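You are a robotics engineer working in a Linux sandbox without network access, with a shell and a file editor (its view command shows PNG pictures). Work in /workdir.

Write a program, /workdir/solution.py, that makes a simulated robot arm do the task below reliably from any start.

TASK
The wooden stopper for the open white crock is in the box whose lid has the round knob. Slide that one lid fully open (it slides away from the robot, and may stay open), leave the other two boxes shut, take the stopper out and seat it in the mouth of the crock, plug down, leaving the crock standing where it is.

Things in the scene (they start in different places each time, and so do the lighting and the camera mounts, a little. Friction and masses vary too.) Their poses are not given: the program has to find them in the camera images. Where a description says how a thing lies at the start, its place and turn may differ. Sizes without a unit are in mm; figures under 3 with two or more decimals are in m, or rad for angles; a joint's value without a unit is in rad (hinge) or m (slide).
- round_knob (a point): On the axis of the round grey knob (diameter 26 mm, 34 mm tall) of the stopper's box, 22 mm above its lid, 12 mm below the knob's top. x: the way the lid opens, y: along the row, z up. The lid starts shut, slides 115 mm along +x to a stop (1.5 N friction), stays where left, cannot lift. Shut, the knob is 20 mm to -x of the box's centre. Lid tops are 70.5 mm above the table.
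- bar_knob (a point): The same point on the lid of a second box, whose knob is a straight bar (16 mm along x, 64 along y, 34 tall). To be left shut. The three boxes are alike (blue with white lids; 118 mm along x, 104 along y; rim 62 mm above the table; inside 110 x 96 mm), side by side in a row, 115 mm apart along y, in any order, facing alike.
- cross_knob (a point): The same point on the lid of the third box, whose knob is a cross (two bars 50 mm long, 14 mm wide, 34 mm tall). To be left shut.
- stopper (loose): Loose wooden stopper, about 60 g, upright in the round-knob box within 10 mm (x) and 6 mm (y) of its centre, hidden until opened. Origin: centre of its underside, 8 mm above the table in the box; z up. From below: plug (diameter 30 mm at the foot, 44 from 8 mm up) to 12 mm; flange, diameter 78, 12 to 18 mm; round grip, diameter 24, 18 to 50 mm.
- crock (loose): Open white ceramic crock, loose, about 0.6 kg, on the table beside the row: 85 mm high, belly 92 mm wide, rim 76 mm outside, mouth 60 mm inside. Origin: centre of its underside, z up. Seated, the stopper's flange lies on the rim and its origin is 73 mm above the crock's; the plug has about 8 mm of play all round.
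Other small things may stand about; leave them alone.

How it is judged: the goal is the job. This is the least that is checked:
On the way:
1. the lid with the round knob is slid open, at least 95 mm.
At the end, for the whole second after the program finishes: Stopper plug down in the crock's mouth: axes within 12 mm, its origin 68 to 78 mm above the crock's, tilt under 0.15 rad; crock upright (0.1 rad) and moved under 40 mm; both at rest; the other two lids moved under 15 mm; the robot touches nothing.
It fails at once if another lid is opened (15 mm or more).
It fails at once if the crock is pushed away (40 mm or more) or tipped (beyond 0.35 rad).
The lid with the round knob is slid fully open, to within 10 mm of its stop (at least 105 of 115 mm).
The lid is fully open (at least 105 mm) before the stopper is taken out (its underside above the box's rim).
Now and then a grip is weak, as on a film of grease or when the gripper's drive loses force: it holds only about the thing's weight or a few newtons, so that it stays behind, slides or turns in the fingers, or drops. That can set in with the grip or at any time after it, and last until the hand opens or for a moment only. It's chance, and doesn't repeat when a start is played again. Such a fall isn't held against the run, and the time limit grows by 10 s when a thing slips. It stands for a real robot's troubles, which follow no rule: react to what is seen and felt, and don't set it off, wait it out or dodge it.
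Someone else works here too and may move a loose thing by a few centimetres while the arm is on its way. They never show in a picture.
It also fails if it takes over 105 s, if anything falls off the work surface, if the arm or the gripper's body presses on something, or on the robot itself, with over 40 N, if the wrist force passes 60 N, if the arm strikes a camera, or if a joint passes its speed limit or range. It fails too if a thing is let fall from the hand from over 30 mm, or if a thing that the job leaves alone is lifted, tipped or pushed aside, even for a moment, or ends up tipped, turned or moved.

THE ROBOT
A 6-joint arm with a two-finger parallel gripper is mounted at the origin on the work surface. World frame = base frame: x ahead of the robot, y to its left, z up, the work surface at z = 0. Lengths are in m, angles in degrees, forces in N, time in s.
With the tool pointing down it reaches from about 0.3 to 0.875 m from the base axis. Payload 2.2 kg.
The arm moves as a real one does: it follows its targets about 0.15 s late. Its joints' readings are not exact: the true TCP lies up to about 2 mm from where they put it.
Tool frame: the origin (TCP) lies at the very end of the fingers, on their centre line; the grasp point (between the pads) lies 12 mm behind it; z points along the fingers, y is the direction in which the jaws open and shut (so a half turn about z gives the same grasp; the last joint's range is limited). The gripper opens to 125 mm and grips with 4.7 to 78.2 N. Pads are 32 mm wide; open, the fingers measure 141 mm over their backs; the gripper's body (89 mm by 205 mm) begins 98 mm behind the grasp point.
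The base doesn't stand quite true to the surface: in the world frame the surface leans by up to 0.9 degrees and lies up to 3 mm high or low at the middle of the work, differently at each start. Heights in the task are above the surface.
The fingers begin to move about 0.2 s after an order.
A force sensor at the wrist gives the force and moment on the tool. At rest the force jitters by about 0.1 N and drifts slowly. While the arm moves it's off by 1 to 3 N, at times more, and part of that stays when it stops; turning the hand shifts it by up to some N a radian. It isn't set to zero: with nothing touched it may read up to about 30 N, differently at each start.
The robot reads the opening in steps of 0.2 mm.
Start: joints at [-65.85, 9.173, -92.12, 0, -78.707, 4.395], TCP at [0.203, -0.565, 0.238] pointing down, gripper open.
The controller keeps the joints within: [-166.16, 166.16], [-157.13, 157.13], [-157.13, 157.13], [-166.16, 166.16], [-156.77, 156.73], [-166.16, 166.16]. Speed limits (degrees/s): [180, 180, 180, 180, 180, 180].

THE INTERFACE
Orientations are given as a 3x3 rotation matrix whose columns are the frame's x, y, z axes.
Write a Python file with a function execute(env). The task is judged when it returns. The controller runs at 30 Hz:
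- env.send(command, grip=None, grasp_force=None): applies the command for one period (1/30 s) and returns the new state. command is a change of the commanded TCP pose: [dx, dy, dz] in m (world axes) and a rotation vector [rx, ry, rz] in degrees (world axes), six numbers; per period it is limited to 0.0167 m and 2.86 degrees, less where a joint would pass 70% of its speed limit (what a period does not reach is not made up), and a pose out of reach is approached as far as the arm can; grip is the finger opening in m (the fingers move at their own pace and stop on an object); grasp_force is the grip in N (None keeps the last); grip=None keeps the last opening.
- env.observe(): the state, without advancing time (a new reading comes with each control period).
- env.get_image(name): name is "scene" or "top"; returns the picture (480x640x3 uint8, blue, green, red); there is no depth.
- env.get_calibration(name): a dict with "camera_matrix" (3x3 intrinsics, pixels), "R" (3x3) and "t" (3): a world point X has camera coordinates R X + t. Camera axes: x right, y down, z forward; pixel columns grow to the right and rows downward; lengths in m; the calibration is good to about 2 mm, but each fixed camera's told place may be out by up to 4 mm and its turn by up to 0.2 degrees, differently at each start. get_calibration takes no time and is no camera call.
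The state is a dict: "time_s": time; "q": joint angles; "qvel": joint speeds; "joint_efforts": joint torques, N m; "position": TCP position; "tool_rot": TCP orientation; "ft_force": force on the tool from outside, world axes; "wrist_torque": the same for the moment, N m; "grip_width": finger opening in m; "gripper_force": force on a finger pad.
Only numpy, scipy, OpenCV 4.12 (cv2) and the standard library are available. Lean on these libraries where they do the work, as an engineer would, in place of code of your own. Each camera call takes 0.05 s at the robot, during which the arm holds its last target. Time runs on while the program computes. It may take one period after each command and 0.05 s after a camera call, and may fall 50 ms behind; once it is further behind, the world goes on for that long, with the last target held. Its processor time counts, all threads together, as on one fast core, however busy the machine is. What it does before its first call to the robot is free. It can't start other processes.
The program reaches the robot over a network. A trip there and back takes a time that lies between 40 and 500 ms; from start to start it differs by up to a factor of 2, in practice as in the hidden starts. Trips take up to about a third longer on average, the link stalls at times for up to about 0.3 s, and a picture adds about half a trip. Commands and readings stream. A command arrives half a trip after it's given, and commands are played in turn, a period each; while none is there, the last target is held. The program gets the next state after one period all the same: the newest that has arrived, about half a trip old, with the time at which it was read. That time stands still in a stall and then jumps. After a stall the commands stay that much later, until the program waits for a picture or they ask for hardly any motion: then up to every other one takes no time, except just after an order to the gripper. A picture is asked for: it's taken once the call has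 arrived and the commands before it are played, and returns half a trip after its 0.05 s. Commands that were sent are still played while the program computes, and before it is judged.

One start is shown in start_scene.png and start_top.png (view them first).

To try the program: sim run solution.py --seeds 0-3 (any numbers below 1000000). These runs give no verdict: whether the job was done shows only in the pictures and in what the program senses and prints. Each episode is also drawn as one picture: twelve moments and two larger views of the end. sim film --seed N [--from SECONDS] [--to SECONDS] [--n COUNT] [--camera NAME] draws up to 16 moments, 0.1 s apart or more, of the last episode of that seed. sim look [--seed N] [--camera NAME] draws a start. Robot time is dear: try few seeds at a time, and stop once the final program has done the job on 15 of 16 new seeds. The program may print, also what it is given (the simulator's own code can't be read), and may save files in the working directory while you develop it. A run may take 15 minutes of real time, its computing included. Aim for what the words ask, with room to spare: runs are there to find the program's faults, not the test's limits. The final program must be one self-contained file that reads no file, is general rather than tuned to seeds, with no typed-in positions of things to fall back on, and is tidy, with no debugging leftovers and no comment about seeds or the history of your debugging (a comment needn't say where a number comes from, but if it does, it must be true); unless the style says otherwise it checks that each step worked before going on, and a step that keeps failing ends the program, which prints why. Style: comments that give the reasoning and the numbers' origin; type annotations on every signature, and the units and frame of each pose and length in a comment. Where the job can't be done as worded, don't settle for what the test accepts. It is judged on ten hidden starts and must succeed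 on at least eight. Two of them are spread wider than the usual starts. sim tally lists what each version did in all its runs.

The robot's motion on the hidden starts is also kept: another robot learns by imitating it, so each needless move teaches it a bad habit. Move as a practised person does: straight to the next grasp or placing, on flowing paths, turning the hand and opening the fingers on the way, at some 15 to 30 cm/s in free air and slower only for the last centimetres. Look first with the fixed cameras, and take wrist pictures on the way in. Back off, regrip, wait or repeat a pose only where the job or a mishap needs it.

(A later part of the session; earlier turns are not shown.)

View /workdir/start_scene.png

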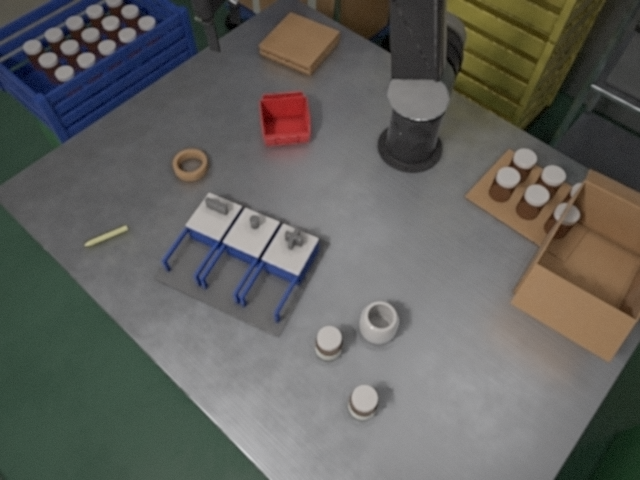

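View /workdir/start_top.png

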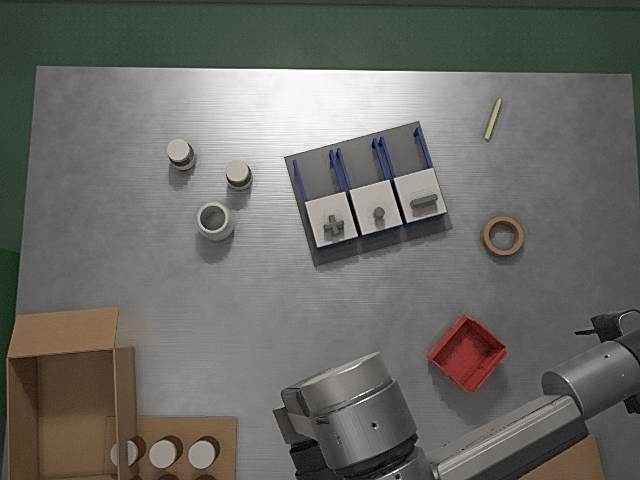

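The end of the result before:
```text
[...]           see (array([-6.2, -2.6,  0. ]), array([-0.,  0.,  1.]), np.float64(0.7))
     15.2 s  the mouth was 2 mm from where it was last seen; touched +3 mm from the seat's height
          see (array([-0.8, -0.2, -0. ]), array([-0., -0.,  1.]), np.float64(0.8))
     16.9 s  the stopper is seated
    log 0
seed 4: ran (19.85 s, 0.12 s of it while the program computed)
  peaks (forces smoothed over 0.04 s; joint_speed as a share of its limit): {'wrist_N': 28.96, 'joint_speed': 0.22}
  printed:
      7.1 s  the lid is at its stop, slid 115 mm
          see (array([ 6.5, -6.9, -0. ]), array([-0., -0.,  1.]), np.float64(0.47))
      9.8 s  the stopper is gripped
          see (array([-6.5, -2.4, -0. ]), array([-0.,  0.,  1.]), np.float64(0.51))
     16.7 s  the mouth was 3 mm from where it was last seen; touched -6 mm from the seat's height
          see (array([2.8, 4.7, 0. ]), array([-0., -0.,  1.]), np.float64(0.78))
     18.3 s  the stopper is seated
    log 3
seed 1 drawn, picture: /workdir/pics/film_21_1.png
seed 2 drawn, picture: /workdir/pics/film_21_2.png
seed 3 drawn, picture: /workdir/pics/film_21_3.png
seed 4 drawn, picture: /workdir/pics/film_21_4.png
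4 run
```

```bash
cd /workdir; cat > show.py <<'E'
import sys,pickle,cv2,numpy as np
rows=[]
for k in sys.argv[1:]:
    log,pics=pickle.load(open(f'logs/l{k}.pkl','rb'))
    r=[]
    for n,im,cal,s,i in pics[2:8]:
        p=s['position']-[0,0,.04]
        u=cal['camera_matrix']@(cal['R']@p+cal['t']);u=u[:2]/u[2]
        r.append(cv2.resize(cv2.getRectSubPix(im,(130,130),tuple(u)),(390,390),interpolation=cv2.INTER_CUBIC))
    rows.append(r)
m=max(map(len,rows))
cv2.imwrite('r.png',np.vstack([np.hstack(r+[np.zeros((390,390,3),'u1')]*(m-len(r))) for r in rows]))
E
cat > plot.py <<'E'
import sys,pickle,numpy as np
np.set_printoptions(precision=1,suppress=True,linewidth=200)
log,pics=pickle.load(open(f'logs/l{sys.argv[1]}.pkl','rb'))
f0=log[0][2]['ft_force'];a,b,st=map(float,sys.argv[2:5])
for i,(p,k,s) in enumerate(log):
  if a<=s['time_s']<=b and (i%st==0 or k): print(i,'%.2f'%s['time_s'],p*1e3,(s['position']-p)*1e3,s['ft_force']-f0,'%.1f %.1f'%(s['grip_width']*1e3,s['gripper_force']),'q6 %.0f'%s['q'][5],k or '')
E
python3 show.py 1 2 0 3; python3 plot.py 2 3.5 18.5 4
```

View /workdir/r.png

```text
72 3.50 [455.3 -50.3 122.1] [-45.9 -95.6  44.4] [-0.1  0.3  0.9] 60.1 0.0 q6 60 
76 3.65 [455.3 -50.3 103.7] [-29.8 -58.4  54.4] [-0.1 -1.6 -0.2] 60.1 0.0 q6 65 
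80 3.78 [455.3 -50.3  95.1] [-14.  -27.7  56.7] [-0.9  1.9  1.4] 60.1 0.0 q6 70 
84 3.92 [455.3 -50.3  87.2] [-4.  -6.7 52.4] [0.2 2.  0.9] 60.1 0.0 q6 72 
88 4.06 [455.3 -50.3  81.5] [ 1.3 -0.6 41.9] [ 2.3  0.3 -0.7] 60.1 0.0 q6 73 
89 4.09 [455.3 -50.3  81.5] [ 0.7 -0.3 36.6] [ 1.1 -0.6 -0.7] 60.1 0.0 q6 73 {'grip': 0.0, 'grasp_force': 6.0}
92 4.19 [455.3 -50.3  81.5] [-1.5 -0.2 23.5] [-0.9  0.3 -0.6] 60.1 0.0 q6 73 
96 4.33 [455.3 -50.3  81.5] [-0.2 -0.3 14.4] [ 0.6 -0.4 -0. ] 60.1 0.0 q6 73 
100 4.46 [455.3 -50.3  81.5] [ 0.2 -0.2  6.5] [-0.4  0.5  0.2] 60.1 0.0 q6 73 
104 4.59 [455.3 -50.3  81.5] [-0.7  0.1  1.3] [-0.4 -0.1 -0.3] 60.1 0.0 q6 73 
108 4.73 [455.3 -50.3  81.5] [0.2 0.2 1. ] [ 0.2 -0.2  0.5] 46.9 0.0 q6 73 
112 4.73 [455.3 -50.3  81.5] [0.2 0.2 1. ] [ 0.2 -0.2  0.5] 46.9 0.0 q6 73 
116 5.00 [455.8 -50.2  81.5] [-0.6  0.   0.9] [-1.1 -0.1  1.4] 25.8 6.0 q6 73 
120 5.07 [465.8 -47.3  81.5] [-10.7  -2.9   0.9] [-1.4 -0.3  2.3] 25.8 6.0 q6 73 
124 5.20 [485.7 -41.6  81.5] [-30.6  -8.6   0.9] [-1.7  0.2  3.2] 25.8 6.0 q6 73 
128 5.37 [506.1 -35.7  81.5] [-50.7 -14.4   0.9] [-2.   0.3  4.3] 25.8 6.0 q6 73 
132 5.50 [526.4 -29.9  81.5] [-68.9 -19.5   0.8] [-3.5 -0.7  9.9] 25.8 6.0 q6 74 
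136 5.65 [544.8 -24.6  81.5] [-73.5 -20.9   0.9] [-2.7  0.5  9.8] 25.8 6.0 q6 74 
140 5.78 [553.6 -22.1  81.5] [-63.5 -18.    1. ] [-1.6  1.3 12.5] 25.8 6.0 q6 75 
144 5.89 [561.2 -19.9  81.5] [-58.2 -16.6   0.6] [-2.1 -1.1 11.3] 25.8 6.0 q6 75 
148 6.05 [568.2 -17.9  81.5] [-42.1 -12.    0.7] [-3.6  1.3 13.6] 25.8 6.0 q6 76 
152 6.18 [568.6 -17.8  81.5] [-25.1  -7.2   0.3] [-1.5  1.5 11.4] 25.8 6.0 q6 76 
156 6.82 [568.6 -17.8  81.5] [-7.6 -1.9 -2.5] [-10.4  -3.9  11. ] 26.2 5.9 q6 77 {'grip': 0.06}
160 6.95 [568.6 -17.8  81.5] [-7.6 -1.8 -2.5] [-10.5  -4.1  10.7] 26.2 5.9 q6 77 
162 6.95 [568.6 -17.8  82. ] [-7.6 -1.8 -2.9] [-10.5  -4.1  10.7] 26.2 5.9 q6 77 {'grip': 0.06}
164 7.02 [568.6 -17.8  85.4] [-7.6 -1.9 -6.4] [-10.5  -4.1  11. ] 26.2 5.9 q6 77 
168 7.24 [568.6 -17.8 102.3] [ -7.6  -1.9 -23.3] [-10.5  -4.1  10.9] 26.2 5.9 q6 77 
172 7.38 [563.5 -19.3 117.8] [ -1.    0.1 -39. ] [-5.4 -2.   4.2] 29.4 2.1 q6 77 
176 7.50 [547.6 -23.8 122.5] [ 19.3   6.  -43.1] [-0.3 -0.3 -0.1] 54.8 0.0 q6 77 
180 7.66 [518.2 -32.2 122.5] [ 48.1  14.7 -33.4] [ 0.7 -0.4 -0.9] 59.9 0.0 q6 77 
184 7.79 [489.5 -40.5 122.5] [ 78.6  22.9 -13.4] [0.2 0.4 1.1] 60.1 0.0 q6 77 
188 7.93 [474.3 -44.8 117.3] [86.1 25.2  5.3] [ 0.9 -0.2  1.5] 60.1 0.0 q6 77 
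192 8.03 [469.7 -46.2 101.2] [74.2 22.1 22.8] [0.3 0.7 0.5] 60.1 0.0 q6 76 
196 8.16 [469.7 -46.2  80.2] [45.9 14.1 44.6] [-0.3 -1.1  0.8] 60.1 0.0 q6 75 
200 8.27 [469.7 -46.2  61.4] [24.1  7.9 63.8] [-1.6 -0.2  0. ] 60.1 0.0 q6 75 
204 8.45 [469.7 -46.2  52.5] [ 5.8  2.2 63.7] [ 0.1 -1.5  1.1] 60.1 0.0 q6 74 
208 8.59 [469.7 -46.2  44.6] [ 1.9  0.8 51. ] [ 0.7 -0.4 -1.4] 60.1 0.0 q6 74 
212 8.72 [469.7 -46.2  36.7] [-0.7  0.7 38.2] [ 0.8 -0.5 -2.4] 60.1 0.0 q6 74 
215 8.82 [469.7 -46.2  35. ] [ 0.1  0.6 29.6] [-0.1 -0.8 -0.3] 60.1 0.0 q6 74 {'grip': 0.0, 'grasp_force': 12.0}
216 8.87 [469.7 -46.2  35. ] [-0.1  0.5 26. ] [-0.3 -0.3  0. ] 60.1 0.0 q6 74 
220 8.98 [469.7 -46.2  35. ] [ 0.1  0.4 18.2] [-0.4 -0.4  0.2] 60.1 0.0 q6 74 
224 9.12 [469.7 -46.2  35. ] [ 0.4  0.4 10.2] [ 0.1 -0.3  0.4] 60.1 0.0 q6 74 
228 9.23 [469.7 -46.2  35. ] [-0.1  0.4  3.8] [ 0.4  0.3 -0.8] 60.1 0.0 q6 74 
232 9.38 [469.7 -46.2  35. ] [-0.3  0.3  0.9] [-0.3 -0.2  0.2] 60.1 0.0 q6 74 
236 9.52 [469.7 -46.2  35. ] [0.2 0.3 0.9] [-0.3 -0.2  0.2] 34.5 0.0 q6 74 
240 9.58 [469.7 -46.2  35. ] [0.3 0.3 0.9] [-0.4 -0.2 -0.2] 23.0 12.0 q6 74 
244 9.72 [469.7 -46.2  35.5] [0.3 0.3 0.4] [-0.4 -0.1  0.8] 23.0 12.0 q6 74 
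248 9.93 [469.7 -46.2  45.9] [  0.3   0.3 -10. ] [-0.4  0.1  2.9] 23.0 12.0 q6 74 
252 10.05 [469.7 -46.2  66.5] [  0.3   0.3 -30.6] [-0.3  0.1  3.9] 23.0 12.0 q6 74 
256 10.20 [469.7 -46.2  87.6] [  0.3   0.3 -51.8] [-0.5  0.3  4.4] 23.0 12.0 q6 74 
260 10.33 [469.7 -46.2 108.8] [ -1.6   0.4 -72.2] [-0.5 -0.3 -1.1] 23.0 12.0 q6 74 
264 10.43 [469.4 -45.  129.8] [ -3.2  -0.9 -89.5] [-0.9 -0.3 -1.7] 23.0 12.0 q6 74 
268 10.57 [467.4 -35.6 147.8] [  0.5 -10.2 -88.5] [ 0.2  0.4 -1.5] 23.0 12.0 q6 74 
272 10.71 [463.  -15.4 156.5] [  6.8 -30.4 -75.3] [ 0.8  1.2 -0.5] 23.0 12.0 q6 74 
276 10.82 [455.8  17.9 157. ] [ 13.7 -63.7 -57.5] [-0.3 -0.7 -0.4] 23.0 12.0 q6 74 
280 10.97 [448.   54.1 157. ] [ 21.4 -99.8 -35.1] [-0.2  0.1 -0.6] 23.0 12.0 q6 74 
284 11.12 [440.2  90.2 157. ] [  28.  -129.1  -13.6] [-1.5 -0.7  0.6] 23.0 12.0 q6 72 
288 11.25 [432.3 126.3 157. ] [  32.6 -147.2   -2.3] [-1.4 -1.4 -0.4] 23.0 12.0 q6 71 
292 11.40 [424.5 162.5 157. ] [  34.3 -149.2    1.9] [ 0.  -1.5  0.7] 23.0 12.0 q6 70 
296 11.51 [416.7 198.6 157. ] [  35.6 -156.6    2. ] [ 0.   0.8 -0.7] 23.0 12.0 q6 69 
300 11.58 [408.9 234.7 157. ] [  39.1 -172.4    2.1] [ 1.  -0.2 -2. ] 23.0 12.0 q6 68 
304 11.71 [402.2 265.3 157. ] [  38.3 -169.     2.2] [ 0.   1.9 -0.3] 23.0 12.0 q6 66 
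308 11.89 [398.6 282.3 157. ] [  29.4 -137.1    1.2] [-0.2 -0.6 -0.3] 23.0 12.0 q6 63 
312 12.02 [397.7 286.2 157. ] [  22.5 -107.3    1.4] [-0.6  1.2 -0.6] 23.0 12.0 q6 61 
316 12.15 [397.7 286.2 157. ] [ 14.5 -71.4   1.3] [ 1.1  2.1 -1.4] 23.0 12.0 q6 60 
320 12.88 [396.8 290.  156.8] [ 0.8 -4.2  0.8] [-0.1  1.5 -0.4] 23.0 12.0 q6 58 
324 13.02 [392.7 306.5 155.8] [  4.9 -20.4   1.7] [-0.1  1.3 -0.5] 23.0 12.0 q6 58 
328 13.15 [387.7 327.  154.7] [  9.8 -40.6   2.8] [ 0.1  1.4 -0.4] 23.0 12.0 q6 58 
332 13.28 [383.1 345.3 149.5] [ 15.1 -56.8   8. ] [ 0.7  1.5 -0.8] 23.0 12.0 q6 58 
336 13.43 [381.6 351.5 136.8] [ 13.8 -50.3  20.3] [ 0.3  1.2 -0.4] 23.0 12.0 q6 58 
340 13.55 [381.6 351.5 122. ] [  9.1 -34.7  33.9] [-0.2  1.7 -0.8] 23.0 12.0 q6 58 
344 13.62 [381.6 351.5 114.1] [  6.2 -26.4  41.4] [-0.9  1.1  0.5] 23.0 12.0 q6 58 
348 13.75 [381.6 351.5 106.3] [  4.3 -13.3  47.6] [ 0.5  1.2 -0.4] 23.0 12.0 q6 58 
352 13.91 [381.6 351.5 103.8] [-0.1  0.2 39.6] [-0.9  2.9  1.3] 23.0 12.0 q6 56 
356 14.04 [381.6 351.5 102.2] [-2.3  1.5 26.2] [-0.8  1.1 -0.7] 23.0 12.0 q6 52 
360 14.22 [381.6 351.5 100.6] [-2.2  1.6 15.6] [-0.9  0.9 -0.5] 23.0 12.0 q6 46 
364 14.36 [381.6 351.5 103.9] [-0.   3.4  7.3] [-1.9  2.4  7.9] 23.0 12.0 q6 42 
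368 14.47 [381.6 351.5 111.7] [ 1.   3.8 -2. ] [-3.8  1.6 12.8] 23.0 12.0 q6 40 
372 14.61 [381.6 351.5 115.1] [ 1.9  4.7 -5.9] [-4.   1.7 14. ] 23.0 12.1 q6 40 
376 14.68 [381.6 351.5 128.5] [  2.2   5.1 -19.5] [-4.   2.1 14.7] 23.2 12.0 q6 40 
380 14.88 [382.1 349.3 146.2] [  1.7   7.1 -37.1] [0.2 4.  6.1] 23.0 11.8 q6 40 
384 14.98 [385.1 335.9 156.1] [ -3.9  17.6 -45.6] [-0.2  1.4  0.2] 23.0 11.8 q6 40 
388 15.16 [391.  309.2 158.3] [-11.8  42.1 -43.3] [-0.5  1.4 -1. ] 23.0 11.8 q6 41 
392 15.20 [395.4 289.7 158.3] [-16.2  61.4 -40.5] [ 0.3  2.1 -1.6] 23.0 11.8 q6 41 
396 15.33 [396.9 283.2 158.3] [-16.   68.3 -23.6] [-0.9  2.5  1.2] 23.0 11.8 q6 42 
400 15.55 [396.9 283.2 158.3] [-11.3  53.4  -2.5] [-0.7  2.   0.2] 23.0 11.8 q6 40 
404 16.27 [396.4 284.9 158.2] [ 0.4 -1.   1. ] [-0.3  0.9  0. ] 23.0 11.8 q6 31 
408 16.40 [392.8 298.5 157.1] [  3.9 -14.7   2. ] [-0.   1.1 -0.1] 23.0 11.8 q6 31 
412 16.53 [387.3 319.1 155.5] [  9.2 -35.2   3.5] [-0.1  1.2  0.1] 23.0 11.8 q6 31 
416 16.65 [382.1 338.7 151.2] [ 14.4 -54.8   7.7] [0.3 0.1 0.1] 23.0 11.8 q6 32 
420 16.70 [379.9 347.  139.4] [ 16.1 -61.8  19.4] [-0.7 -0.1  0.3] 23.0 11.8 q6 32 
424 16.79 [379.8 347.2 123.4] [ 14.6 -56.7  34.8] [-0.8  1.5 -0.1] 23.0 11.8 q6 33 
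428 17.04 [379.8 347.2 115.2] [  7.  -33.   39.1] [-0.1  0.9  0.1] 23.0 11.8 q6 37 
432 17.19 [379.8 347.2 107.2] [  1.5 -12.8  43.6] [-1.4  0.7  0.4] 23.0 11.8 q6 40 
436 17.32 [379.8 347.2 104. ] [ 0.9 -1.9 40.3] [-0.3  3.2  1.3] 23.0 11.8 q6 41 
440 17.43 [379.8 347.2 102.4] [ 0.8 -0.1 29.9] [-0.   1.7 -1. ] 23.0 11.8 q6 41 
444 17.55 [379.8 347.2 100.8] [-0.8 -0.9 19.6] [-0.1  1.1 -0.4] 23.0 11.8 q6 40 
448 17.73 [379.8 347.2 100. ] [ 2.1  2.3 13. ] [-2.9  2.4  9.6] 23.2 12.0 q6 40 
452 17.87 [379.8 347.2 106.9] [2.7 2.4 1.7] [-0.6  2.4  7.7] 23.2 11.9 q6 39 
456 17.98 [379.8 347.2 113.8] [ 3.   2.9 -5.8] [-3.9  0.2 14.8] 23.2 12.1 q6 39 
458 18.04 [379.8 347.2 114.2] [ 3.3  3.2 -6.5] [-4.2 -0.2 16.1] 23.4 12.1 q6 39 {'grip': 0.06}
460 18.13 [379.8 347.2 114.2] [ 3.9  3.8 -6.9] [-4.2  0.8 17.9] 23.6 12.1 q6 39 
464 18.27 [379.8 347.2 114.7] [ 4.4  4.3 -7.7] [-3.5  2.  17.2] 23.8 12.0 q6 39 
468 18.38 [379.8 347.2 124.4] [  3.5   3.  -16.7] [2.  3.2 5.2] 23.6 11.4 q6 39 
472 18.43 [379.8 347.2 144.1] [  2.4   1.5 -36.2] [1.7 2.1 2.9] 23.6 11.4 q6 39
```

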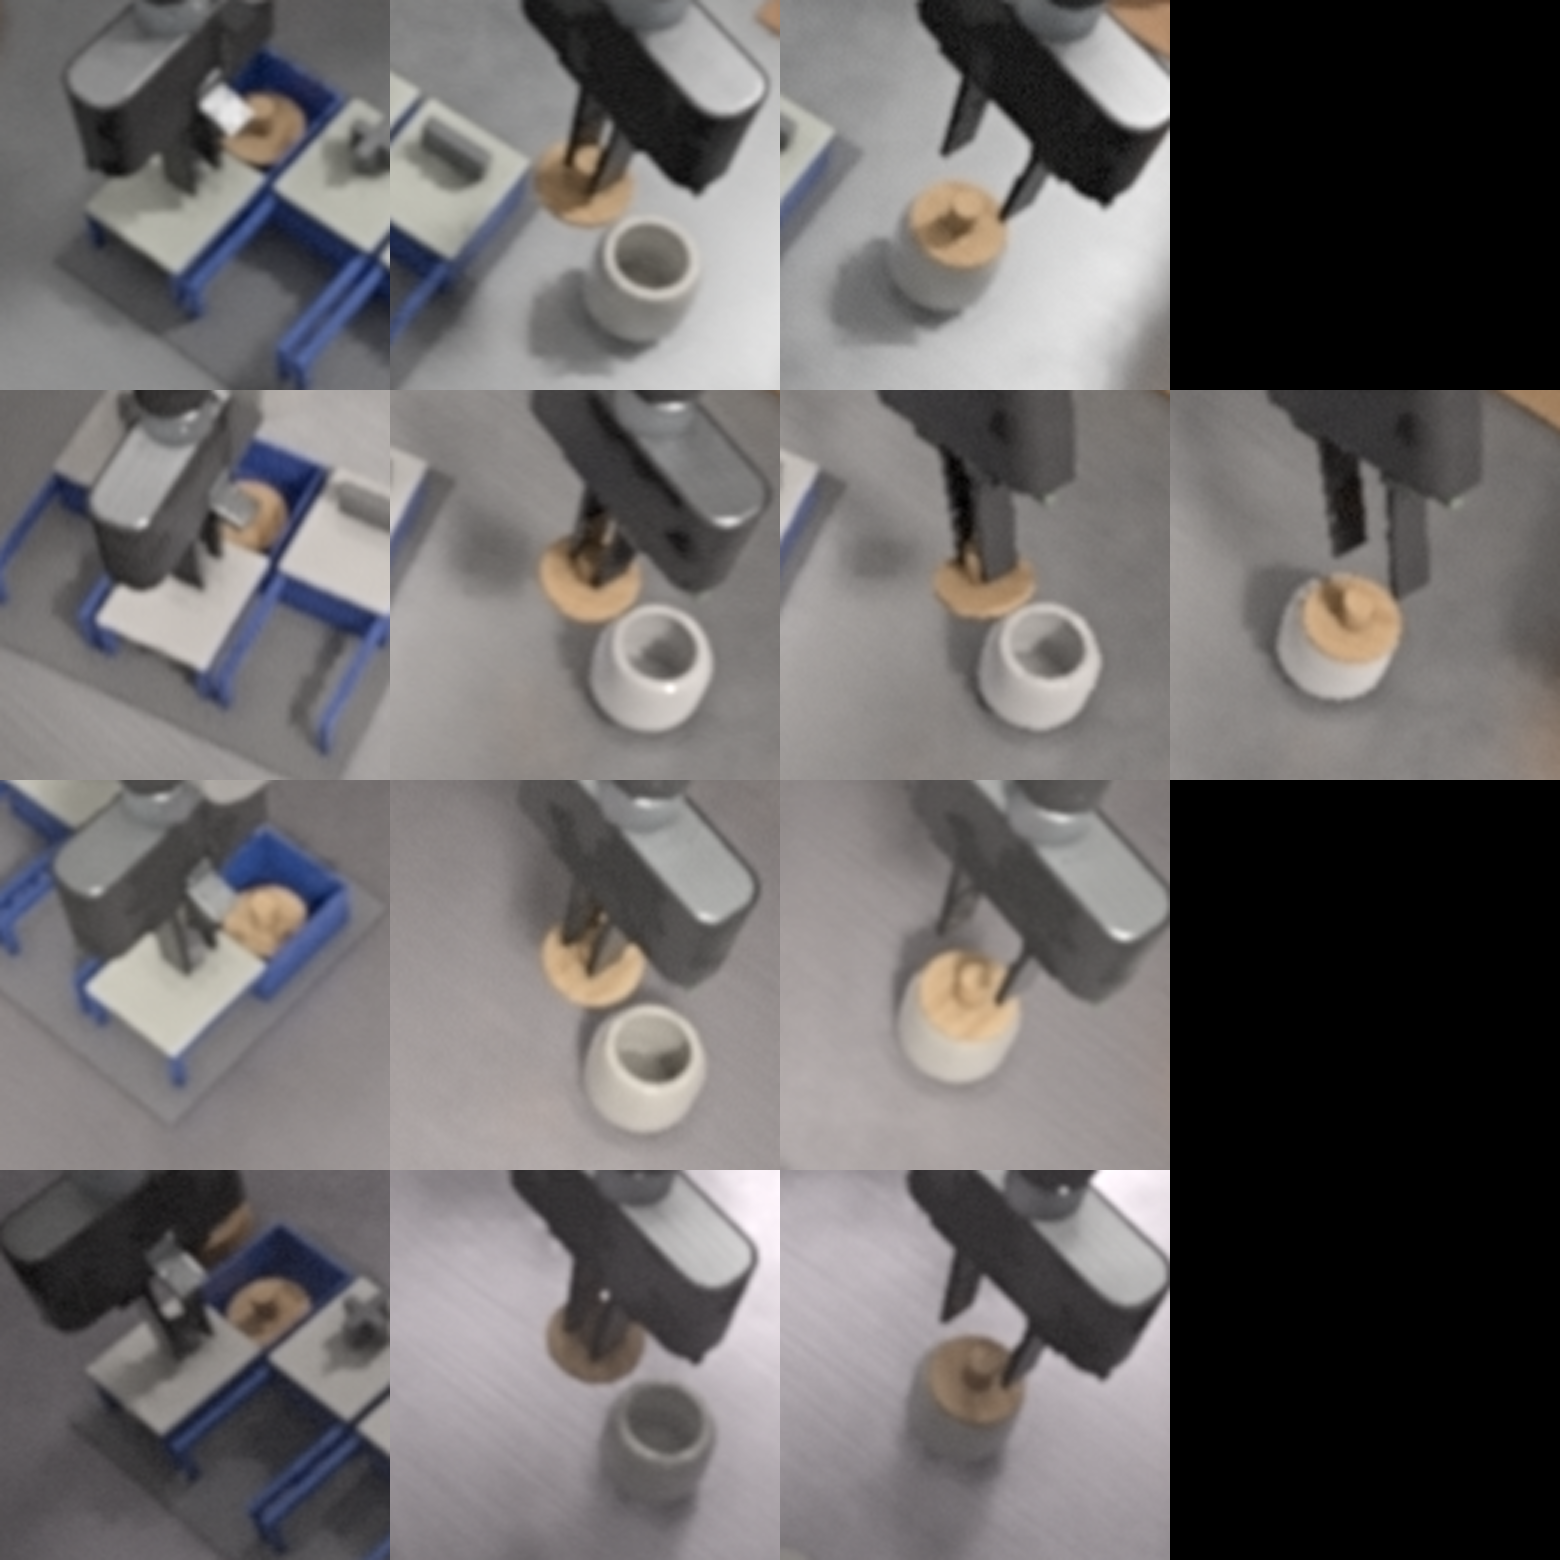

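```bash
cd /workdir; python3 plot.py 3 13 18.5 3; python3 plot.py 1 13.8 16.5 3; python3 -c "
import pickle,numpy as np
np.set_printoptions(precision=1,suppress=True)
for k in range(4):
    log,pics=pickle.load(open(f'logs/l{k}.pkl','rb'))
    f0=log[0][2]['ft_force']
    F=[np.linalg.norm(s['ft_force']-f0) for _,_,s in log]; print('peak',max(F),log[np.argmax(F)][2]['time_s'])
    for n,im,c,s,i in pics[2:]: print(k,'%.2f %.2f %.2f'%(log[i-1][2]['time_s'],s['time_s'],log[min(i,len(log)-1)][2]['time_s']),(s['position']-log[i-1][0])*1e3)
"
```

```text
330 13.02 [451.5 279.  157. ] [  34.3 -160.     3.3] [ 2.7 -0.2  0.7] 23.0 11.8 q6 46 
333 13.09 [451.4 279.5 157. ] [  29.  -140.3    3. ] [ 2.  -0.6 -0.4] 23.0 11.8 q6 46 
336 13.19 [451.4 279.5 157. ] [  22.6 -113.3    2.6] [ 1.6 -1.3 -1.7] 23.0 11.8 q6 46 
339 14.05 [451.1 281.2 156.9] [ 0.1 -2.3  0.7] [ 2.8 -1.7 -0.5] 23.0 11.8 q6 49 
342 14.15 [449.8 290.4 156.2] [  1.5 -11.2   1.3] [ 2.8 -1.5 -0.3] 23.0 11.8 q6 49 
345 14.27 [447.5 305.8 155.2] [  3.7 -26.3   2.4] [ 2.8 -1.5 -0.5] 23.0 11.8 q6 49 
348 14.35 [445.2 321.5 154. ] [  6.  -41.9   3.5] [ 2.7 -1.7 -0.5] 23.0 11.8 q6 49 
351 14.45 [442.9 337.2 151.8] [  8.3 -57.5   5.7] [ 2.7 -1.9 -0.5] 23.0 11.8 q6 49 
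354 14.54 [441.3 347.6 145. ] [  9.9 -67.9  12.5] [ 2.5 -2.  -0.4] 23.0 11.8 q6 49 
357 14.62 [440.9 350.5 134. ] [ 10.1 -68.9  23.4] [ 2.8 -2.5  0.1] 23.0 11.8 q6 49 
360 14.74 [440.9 350.5 122.2] [  8.9 -58.7  34.5] [ 2.4 -3.1 -0.8] 23.0 11.8 q6 50 
363 14.84 [440.9 350.5 116. ] [  6.8 -44.3  39.7] [ 3.6 -2.1 -0.5] 23.0 11.8 q6 52 
366 14.97 [440.9 350.5 110. ] [  3.8 -25.7  44. ] [ 1.7 -1.3 -0.7] 23.0 11.8 q6 53 
369 15.07 [440.9 350.5 104.3] [  2.2 -11.1  46.4] [ 2.2 -0.6 -0.3] 23.0 11.8 q6 54 
372 15.16 [440.9 350.5 102.7] [ 0.8 -3.  41.3] [ 2.7 -0.6 -1.2] 23.0 11.8 q6 55 
375 15.26 [440.9 350.5 101.5] [ 0.9  0.5 32.5] [ 3.8 -1.2  0.3] 23.0 11.8 q6 55 
378 15.33 [440.9 350.5 100.3] [ 0.3  0.1 26.5] [ 3.7 -2.3 -1.7] 23.0 11.8 q6 55 
381 15.43 [440.9 350.5  99.1] [ 0.1 -0.1 20.5] [ 2.5 -1.8 -0.6] 23.0 11.8 q6 56 
384 15.54 [440.9 350.5  97.9] [ 0.5  0.2 15.4] [ 2.6 -2.4 -0.6] 23.0 11.8 q6 56 
387 15.64 [440.9 350.5  96.7] [ 0.2  0.  10.7] [ 2.8 -1.8 -0.6] 23.0 11.8 q6 56 
390 15.72 [440.9 350.5  95.5] [-0.2 -0.3  9.1] [ 2.4 -2.3 -0.9] 23.0 11.8 q6 56 
393 15.82 [440.9 350.5  94.3] [0.2 0.1 8.9] [ 2.4 -1.5 -0.6] 23.0 11.8 q6 56 
396 15.97 [440.9 350.5  93.1] [0.2 0.4 8.3] [ 2.4 -1.5 -0.7] 23.0 11.8 q6 56 
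399 15.98 [440.9 350.5  91.9] [0.2 0.4 9.2] [ 2.5 -1.9 -0.6] 23.0 11.8 q6 56 
402 16.15 [440.9 350.5  90.7] [0.2 0.4 8.6] [ 2.3 -2.1  1.6] 23.0 11.8 q6 56 
405 16.24 [440.9 350.5  89.5] [0.2 0.4 8.6] [ 2.2 -1.9  1.3] 23.0 11.8 q6 56 
408 16.34 [440.9 350.5  88.3] [0.1 0.4 8.4] [ 2.5 -2.   0.8] 23.0 11.8 q6 56 
411 16.47 [440.9 350.5  87.1] [0.  0.4 8.1] [ 2.3 -2.   1.4] 23.0 11.8 q6 56 
414 16.57 [440.9 350.5  86.8] [0.  0.4 7.7] [ 1.9 -2.3  4.5] 23.0 12.3 q6 56 
417 16.67 [440.9 350.5  91.8] [0.3 0.4 2.6] [ 1.3 -3.5 10.9] 23.0 12.9 q6 56 
420 16.77 [440.9 350.5  93.4] [0.7 0.3 0.8] [ 1.2 -5.  16. ] 23.2 13.2 q6 56 {'grip': 0.06}
423 16.87 [440.9 350.5  93.4] [1.2 0.2 0.8] [ 0.4 -6.3 21. ] 23.2 13.7 q6 56 
426 16.96 [440.9 350.5  93.9] [2.1 0.7 0.3] [ 0.7 -6.1 24.6] 24.4 14.1 q6 56 
429 17.02 [440.9 350.5  99.9] [ 2.8  1.7 -5.9] [ 0.3 -5.  26.1] 22.9 29.2 q6 56 
432 17.12 [440.9 350.5 113.1] [  2.8   1.8 -19.1] [-1.1 -5.4 29.3] 22.9 30.3 q6 56 
435 17.15 [440.9 350.5 128.4] [  2.8   1.8 -34.4] [-0.8 -5.6 29. ] 22.9 30.1 q6 56 
438 17.23 [440.9 350.5 143.7] [  2.8   1.8 -49.7] [ 1.2 -4.3 21.6] 22.9 28.0 q6 56 
441 17.32 [440.9 350.5 156.9] [  2.7   1.8 -62.7] [ 4.6 -2.4 10.5] 22.9 24.5 q6 56 
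444 17.47 [440.9 350.5 163. ] [  2.3   2.1 -68.7] [ 4.2 -0.6  8.2] 29.0 4.1 q6 56 
330 13.88 [358.9 316.7 147. ] [ 14.3 -63.4  10.5] [ 1.9  3.9 -0.7] 23.0 12.0 q6 55 
333 13.98 [357.9 321.2 137.3] [ 15.3 -67.9  20.2] [ 1.9  3.7 -0.4] 23.0 12.0 q6 55 
336 14.05 [357.9 321.3 124.5] [ 15.2 -67.   33. ] [ 2.1  3.  -0.2] 23.0 12.0 q6 55 
339 14.15 [357.9 321.3 117.5] [ 14.2 -62.1  39.6] [ 3.   2.5 -0.2] 23.0 12.0 q6 56 
342 14.29 [357.9 321.3 111.6] [ 10.4 -44.6  44.3] [1.8 4.1 0.2] 23.0 12.0 q6 58 
345 14.38 [357.9 321.3 105.6] [  7.2 -30.7  49.1] [1.6 3.6 0.5] 23.0 12.0 q6 59 
348 14.47 [357.9 321.3 103. ] [  4.2 -16.5  49.6] [ 0.8  6.2 -0.5] 23.0 12.0 q6 61 
351 14.57 [357.9 321.3 101.8] [ 1.7 -5.2 45. ] [ 0.9  6.2 -0. ] 23.0 12.0 q6 62 
354 14.68 [357.9 321.3 100.6] [ 1.   0.1 37. ] [ 2.7  5.  -0.3] 23.0 12.0 q6 62 
357 14.78 [357.9 321.3  99.5] [ 0.3  0.4 27.2] [ 2.6  4.1 -1.8] 23.0 12.0 q6 62 
360 14.88 [357.9 321.3  98.3] [-0.2 -0.3 20.2] [ 1.9  3.4 -0.4] 23.0 12.0 q6 63 
363 14.95 [357.9 321.3  97.1] [ 0.3  0.2 17.1] [ 1.4  3.5 -0.9] 23.0 12.0 q6 63 
366 15.04 [357.9 321.3  95.9] [ 0.3  0.3 13. ] [ 2.   3.9 -0.7] 23.0 12.0 q6 63 
369 15.14 [357.9 321.3  94.7] [-0.2 -0.2 10.1] [ 1.6  3.4 -1. ] 23.0 12.0 q6 63 
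372 15.24 [357.9 321.3  93.5] [0.3 0.2 9.8] [ 2.   4.  -0.9] 23.0 12.0 q6 63 
375 15.32 [357.9 321.3  92.3] [ 0.3  0.5 10. ] [ 1.9  3.9 -1. ] 23.0 12.0 q6 63 
378 15.41 [357.9 321.3  91.1] [ 0.3  0.5 10.2] [2.3 3.6 0.7] 23.0 12.0 q6 63 
381 15.53 [357.9 321.3  92.4] [0.4 0.5 8.5] [0.2 2.4 9.4] 23.0 12.0 q6 63 
384 15.69 [357.9 321.3  98.3] [1.2 1.2 2.4] [-1.1  1.3 17.4] 23.0 12.0 q6 63 
387 15.79 [357.9 321.3 100.1] [1.7 1.7 0.5] [-1.5  1.4 21. ] 23.0 12.0 q6 63 {'grip': 0.06}
390 15.88 [357.9 321.3 100.1] [ 2.1  1.9 -0. ] [-2.1  1.  23.8] 23.0 12.0 q6 63 
393 15.98 [357.9 321.3 100.5] [ 2.3  1.8 -1.5] [-1.5  0.5 23.5] 23.0 12.0 q6 63 
396 16.07 [357.9 321.3 106.6] [ 2.5  1.8 -8.5] [-1.5  0.1 22.6] 23.0 12.0 q6 63 
399 16.07 [357.9 321.3 119.8] [  2.5   1.8 -21.7] [-1.5  0.1 22.6] 23.0 12.0 q6 63 
402 16.15 [357.9 321.3 135.1] [  2.6   1.8 -38. ] [-0.7  0.5 23.3] 23.0 12.0 q6 63 
405 16.25 [357.9 321.3 150.4] [  2.6   1.7 -53.4] [ 0.2  1.  18.9] 23.0 12.0 q6 63 
408 16.44 [357.9 321.3 163.5] [ -0.6  -0.5 -65.9] [ 1.4  3.6 -0.8] 23.0 12.0 q6 63 
peak 24.174728669614147 15.5167
0 6.28 7.01 7.04 [-4.6 -0.  -1.7]
0 12.40 13.00 13.03 [-0.4 -0.8  0.5]
0 16.12 16.89 16.12 [-0.5  0.1 -0.5]
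peak 23.955213570978998 15.8833
1 6.30 7.16 7.19 [-3.1  0.1 -0.8]
1 12.55 13.32 13.36 [-0.2 -0.4  0.6]
1 16.57 17.38 16.57 [-0.3  0.3 -0.4]
peak 18.666050811517135 18.2333
2 6.28 6.80 6.82 [-7.6 -1.9 -2.5]
2 12.22 12.78 12.82 [-0.2 -0.6  0.6]
2 15.62 16.21 16.24 [0.  0.7 1. ]
2 18.83 19.57 18.83 [-0.5  0.1 -0.6]
peak 29.777077970284687 17.125
3 6.11 6.78 6.82 [-2.9  0.2 -0.1]
3 13.22 13.98 14.02 [-0.3 -0.7  0.7]
3 17.50 18.30 17.50 [-0.5  0.2 -0.6]
```

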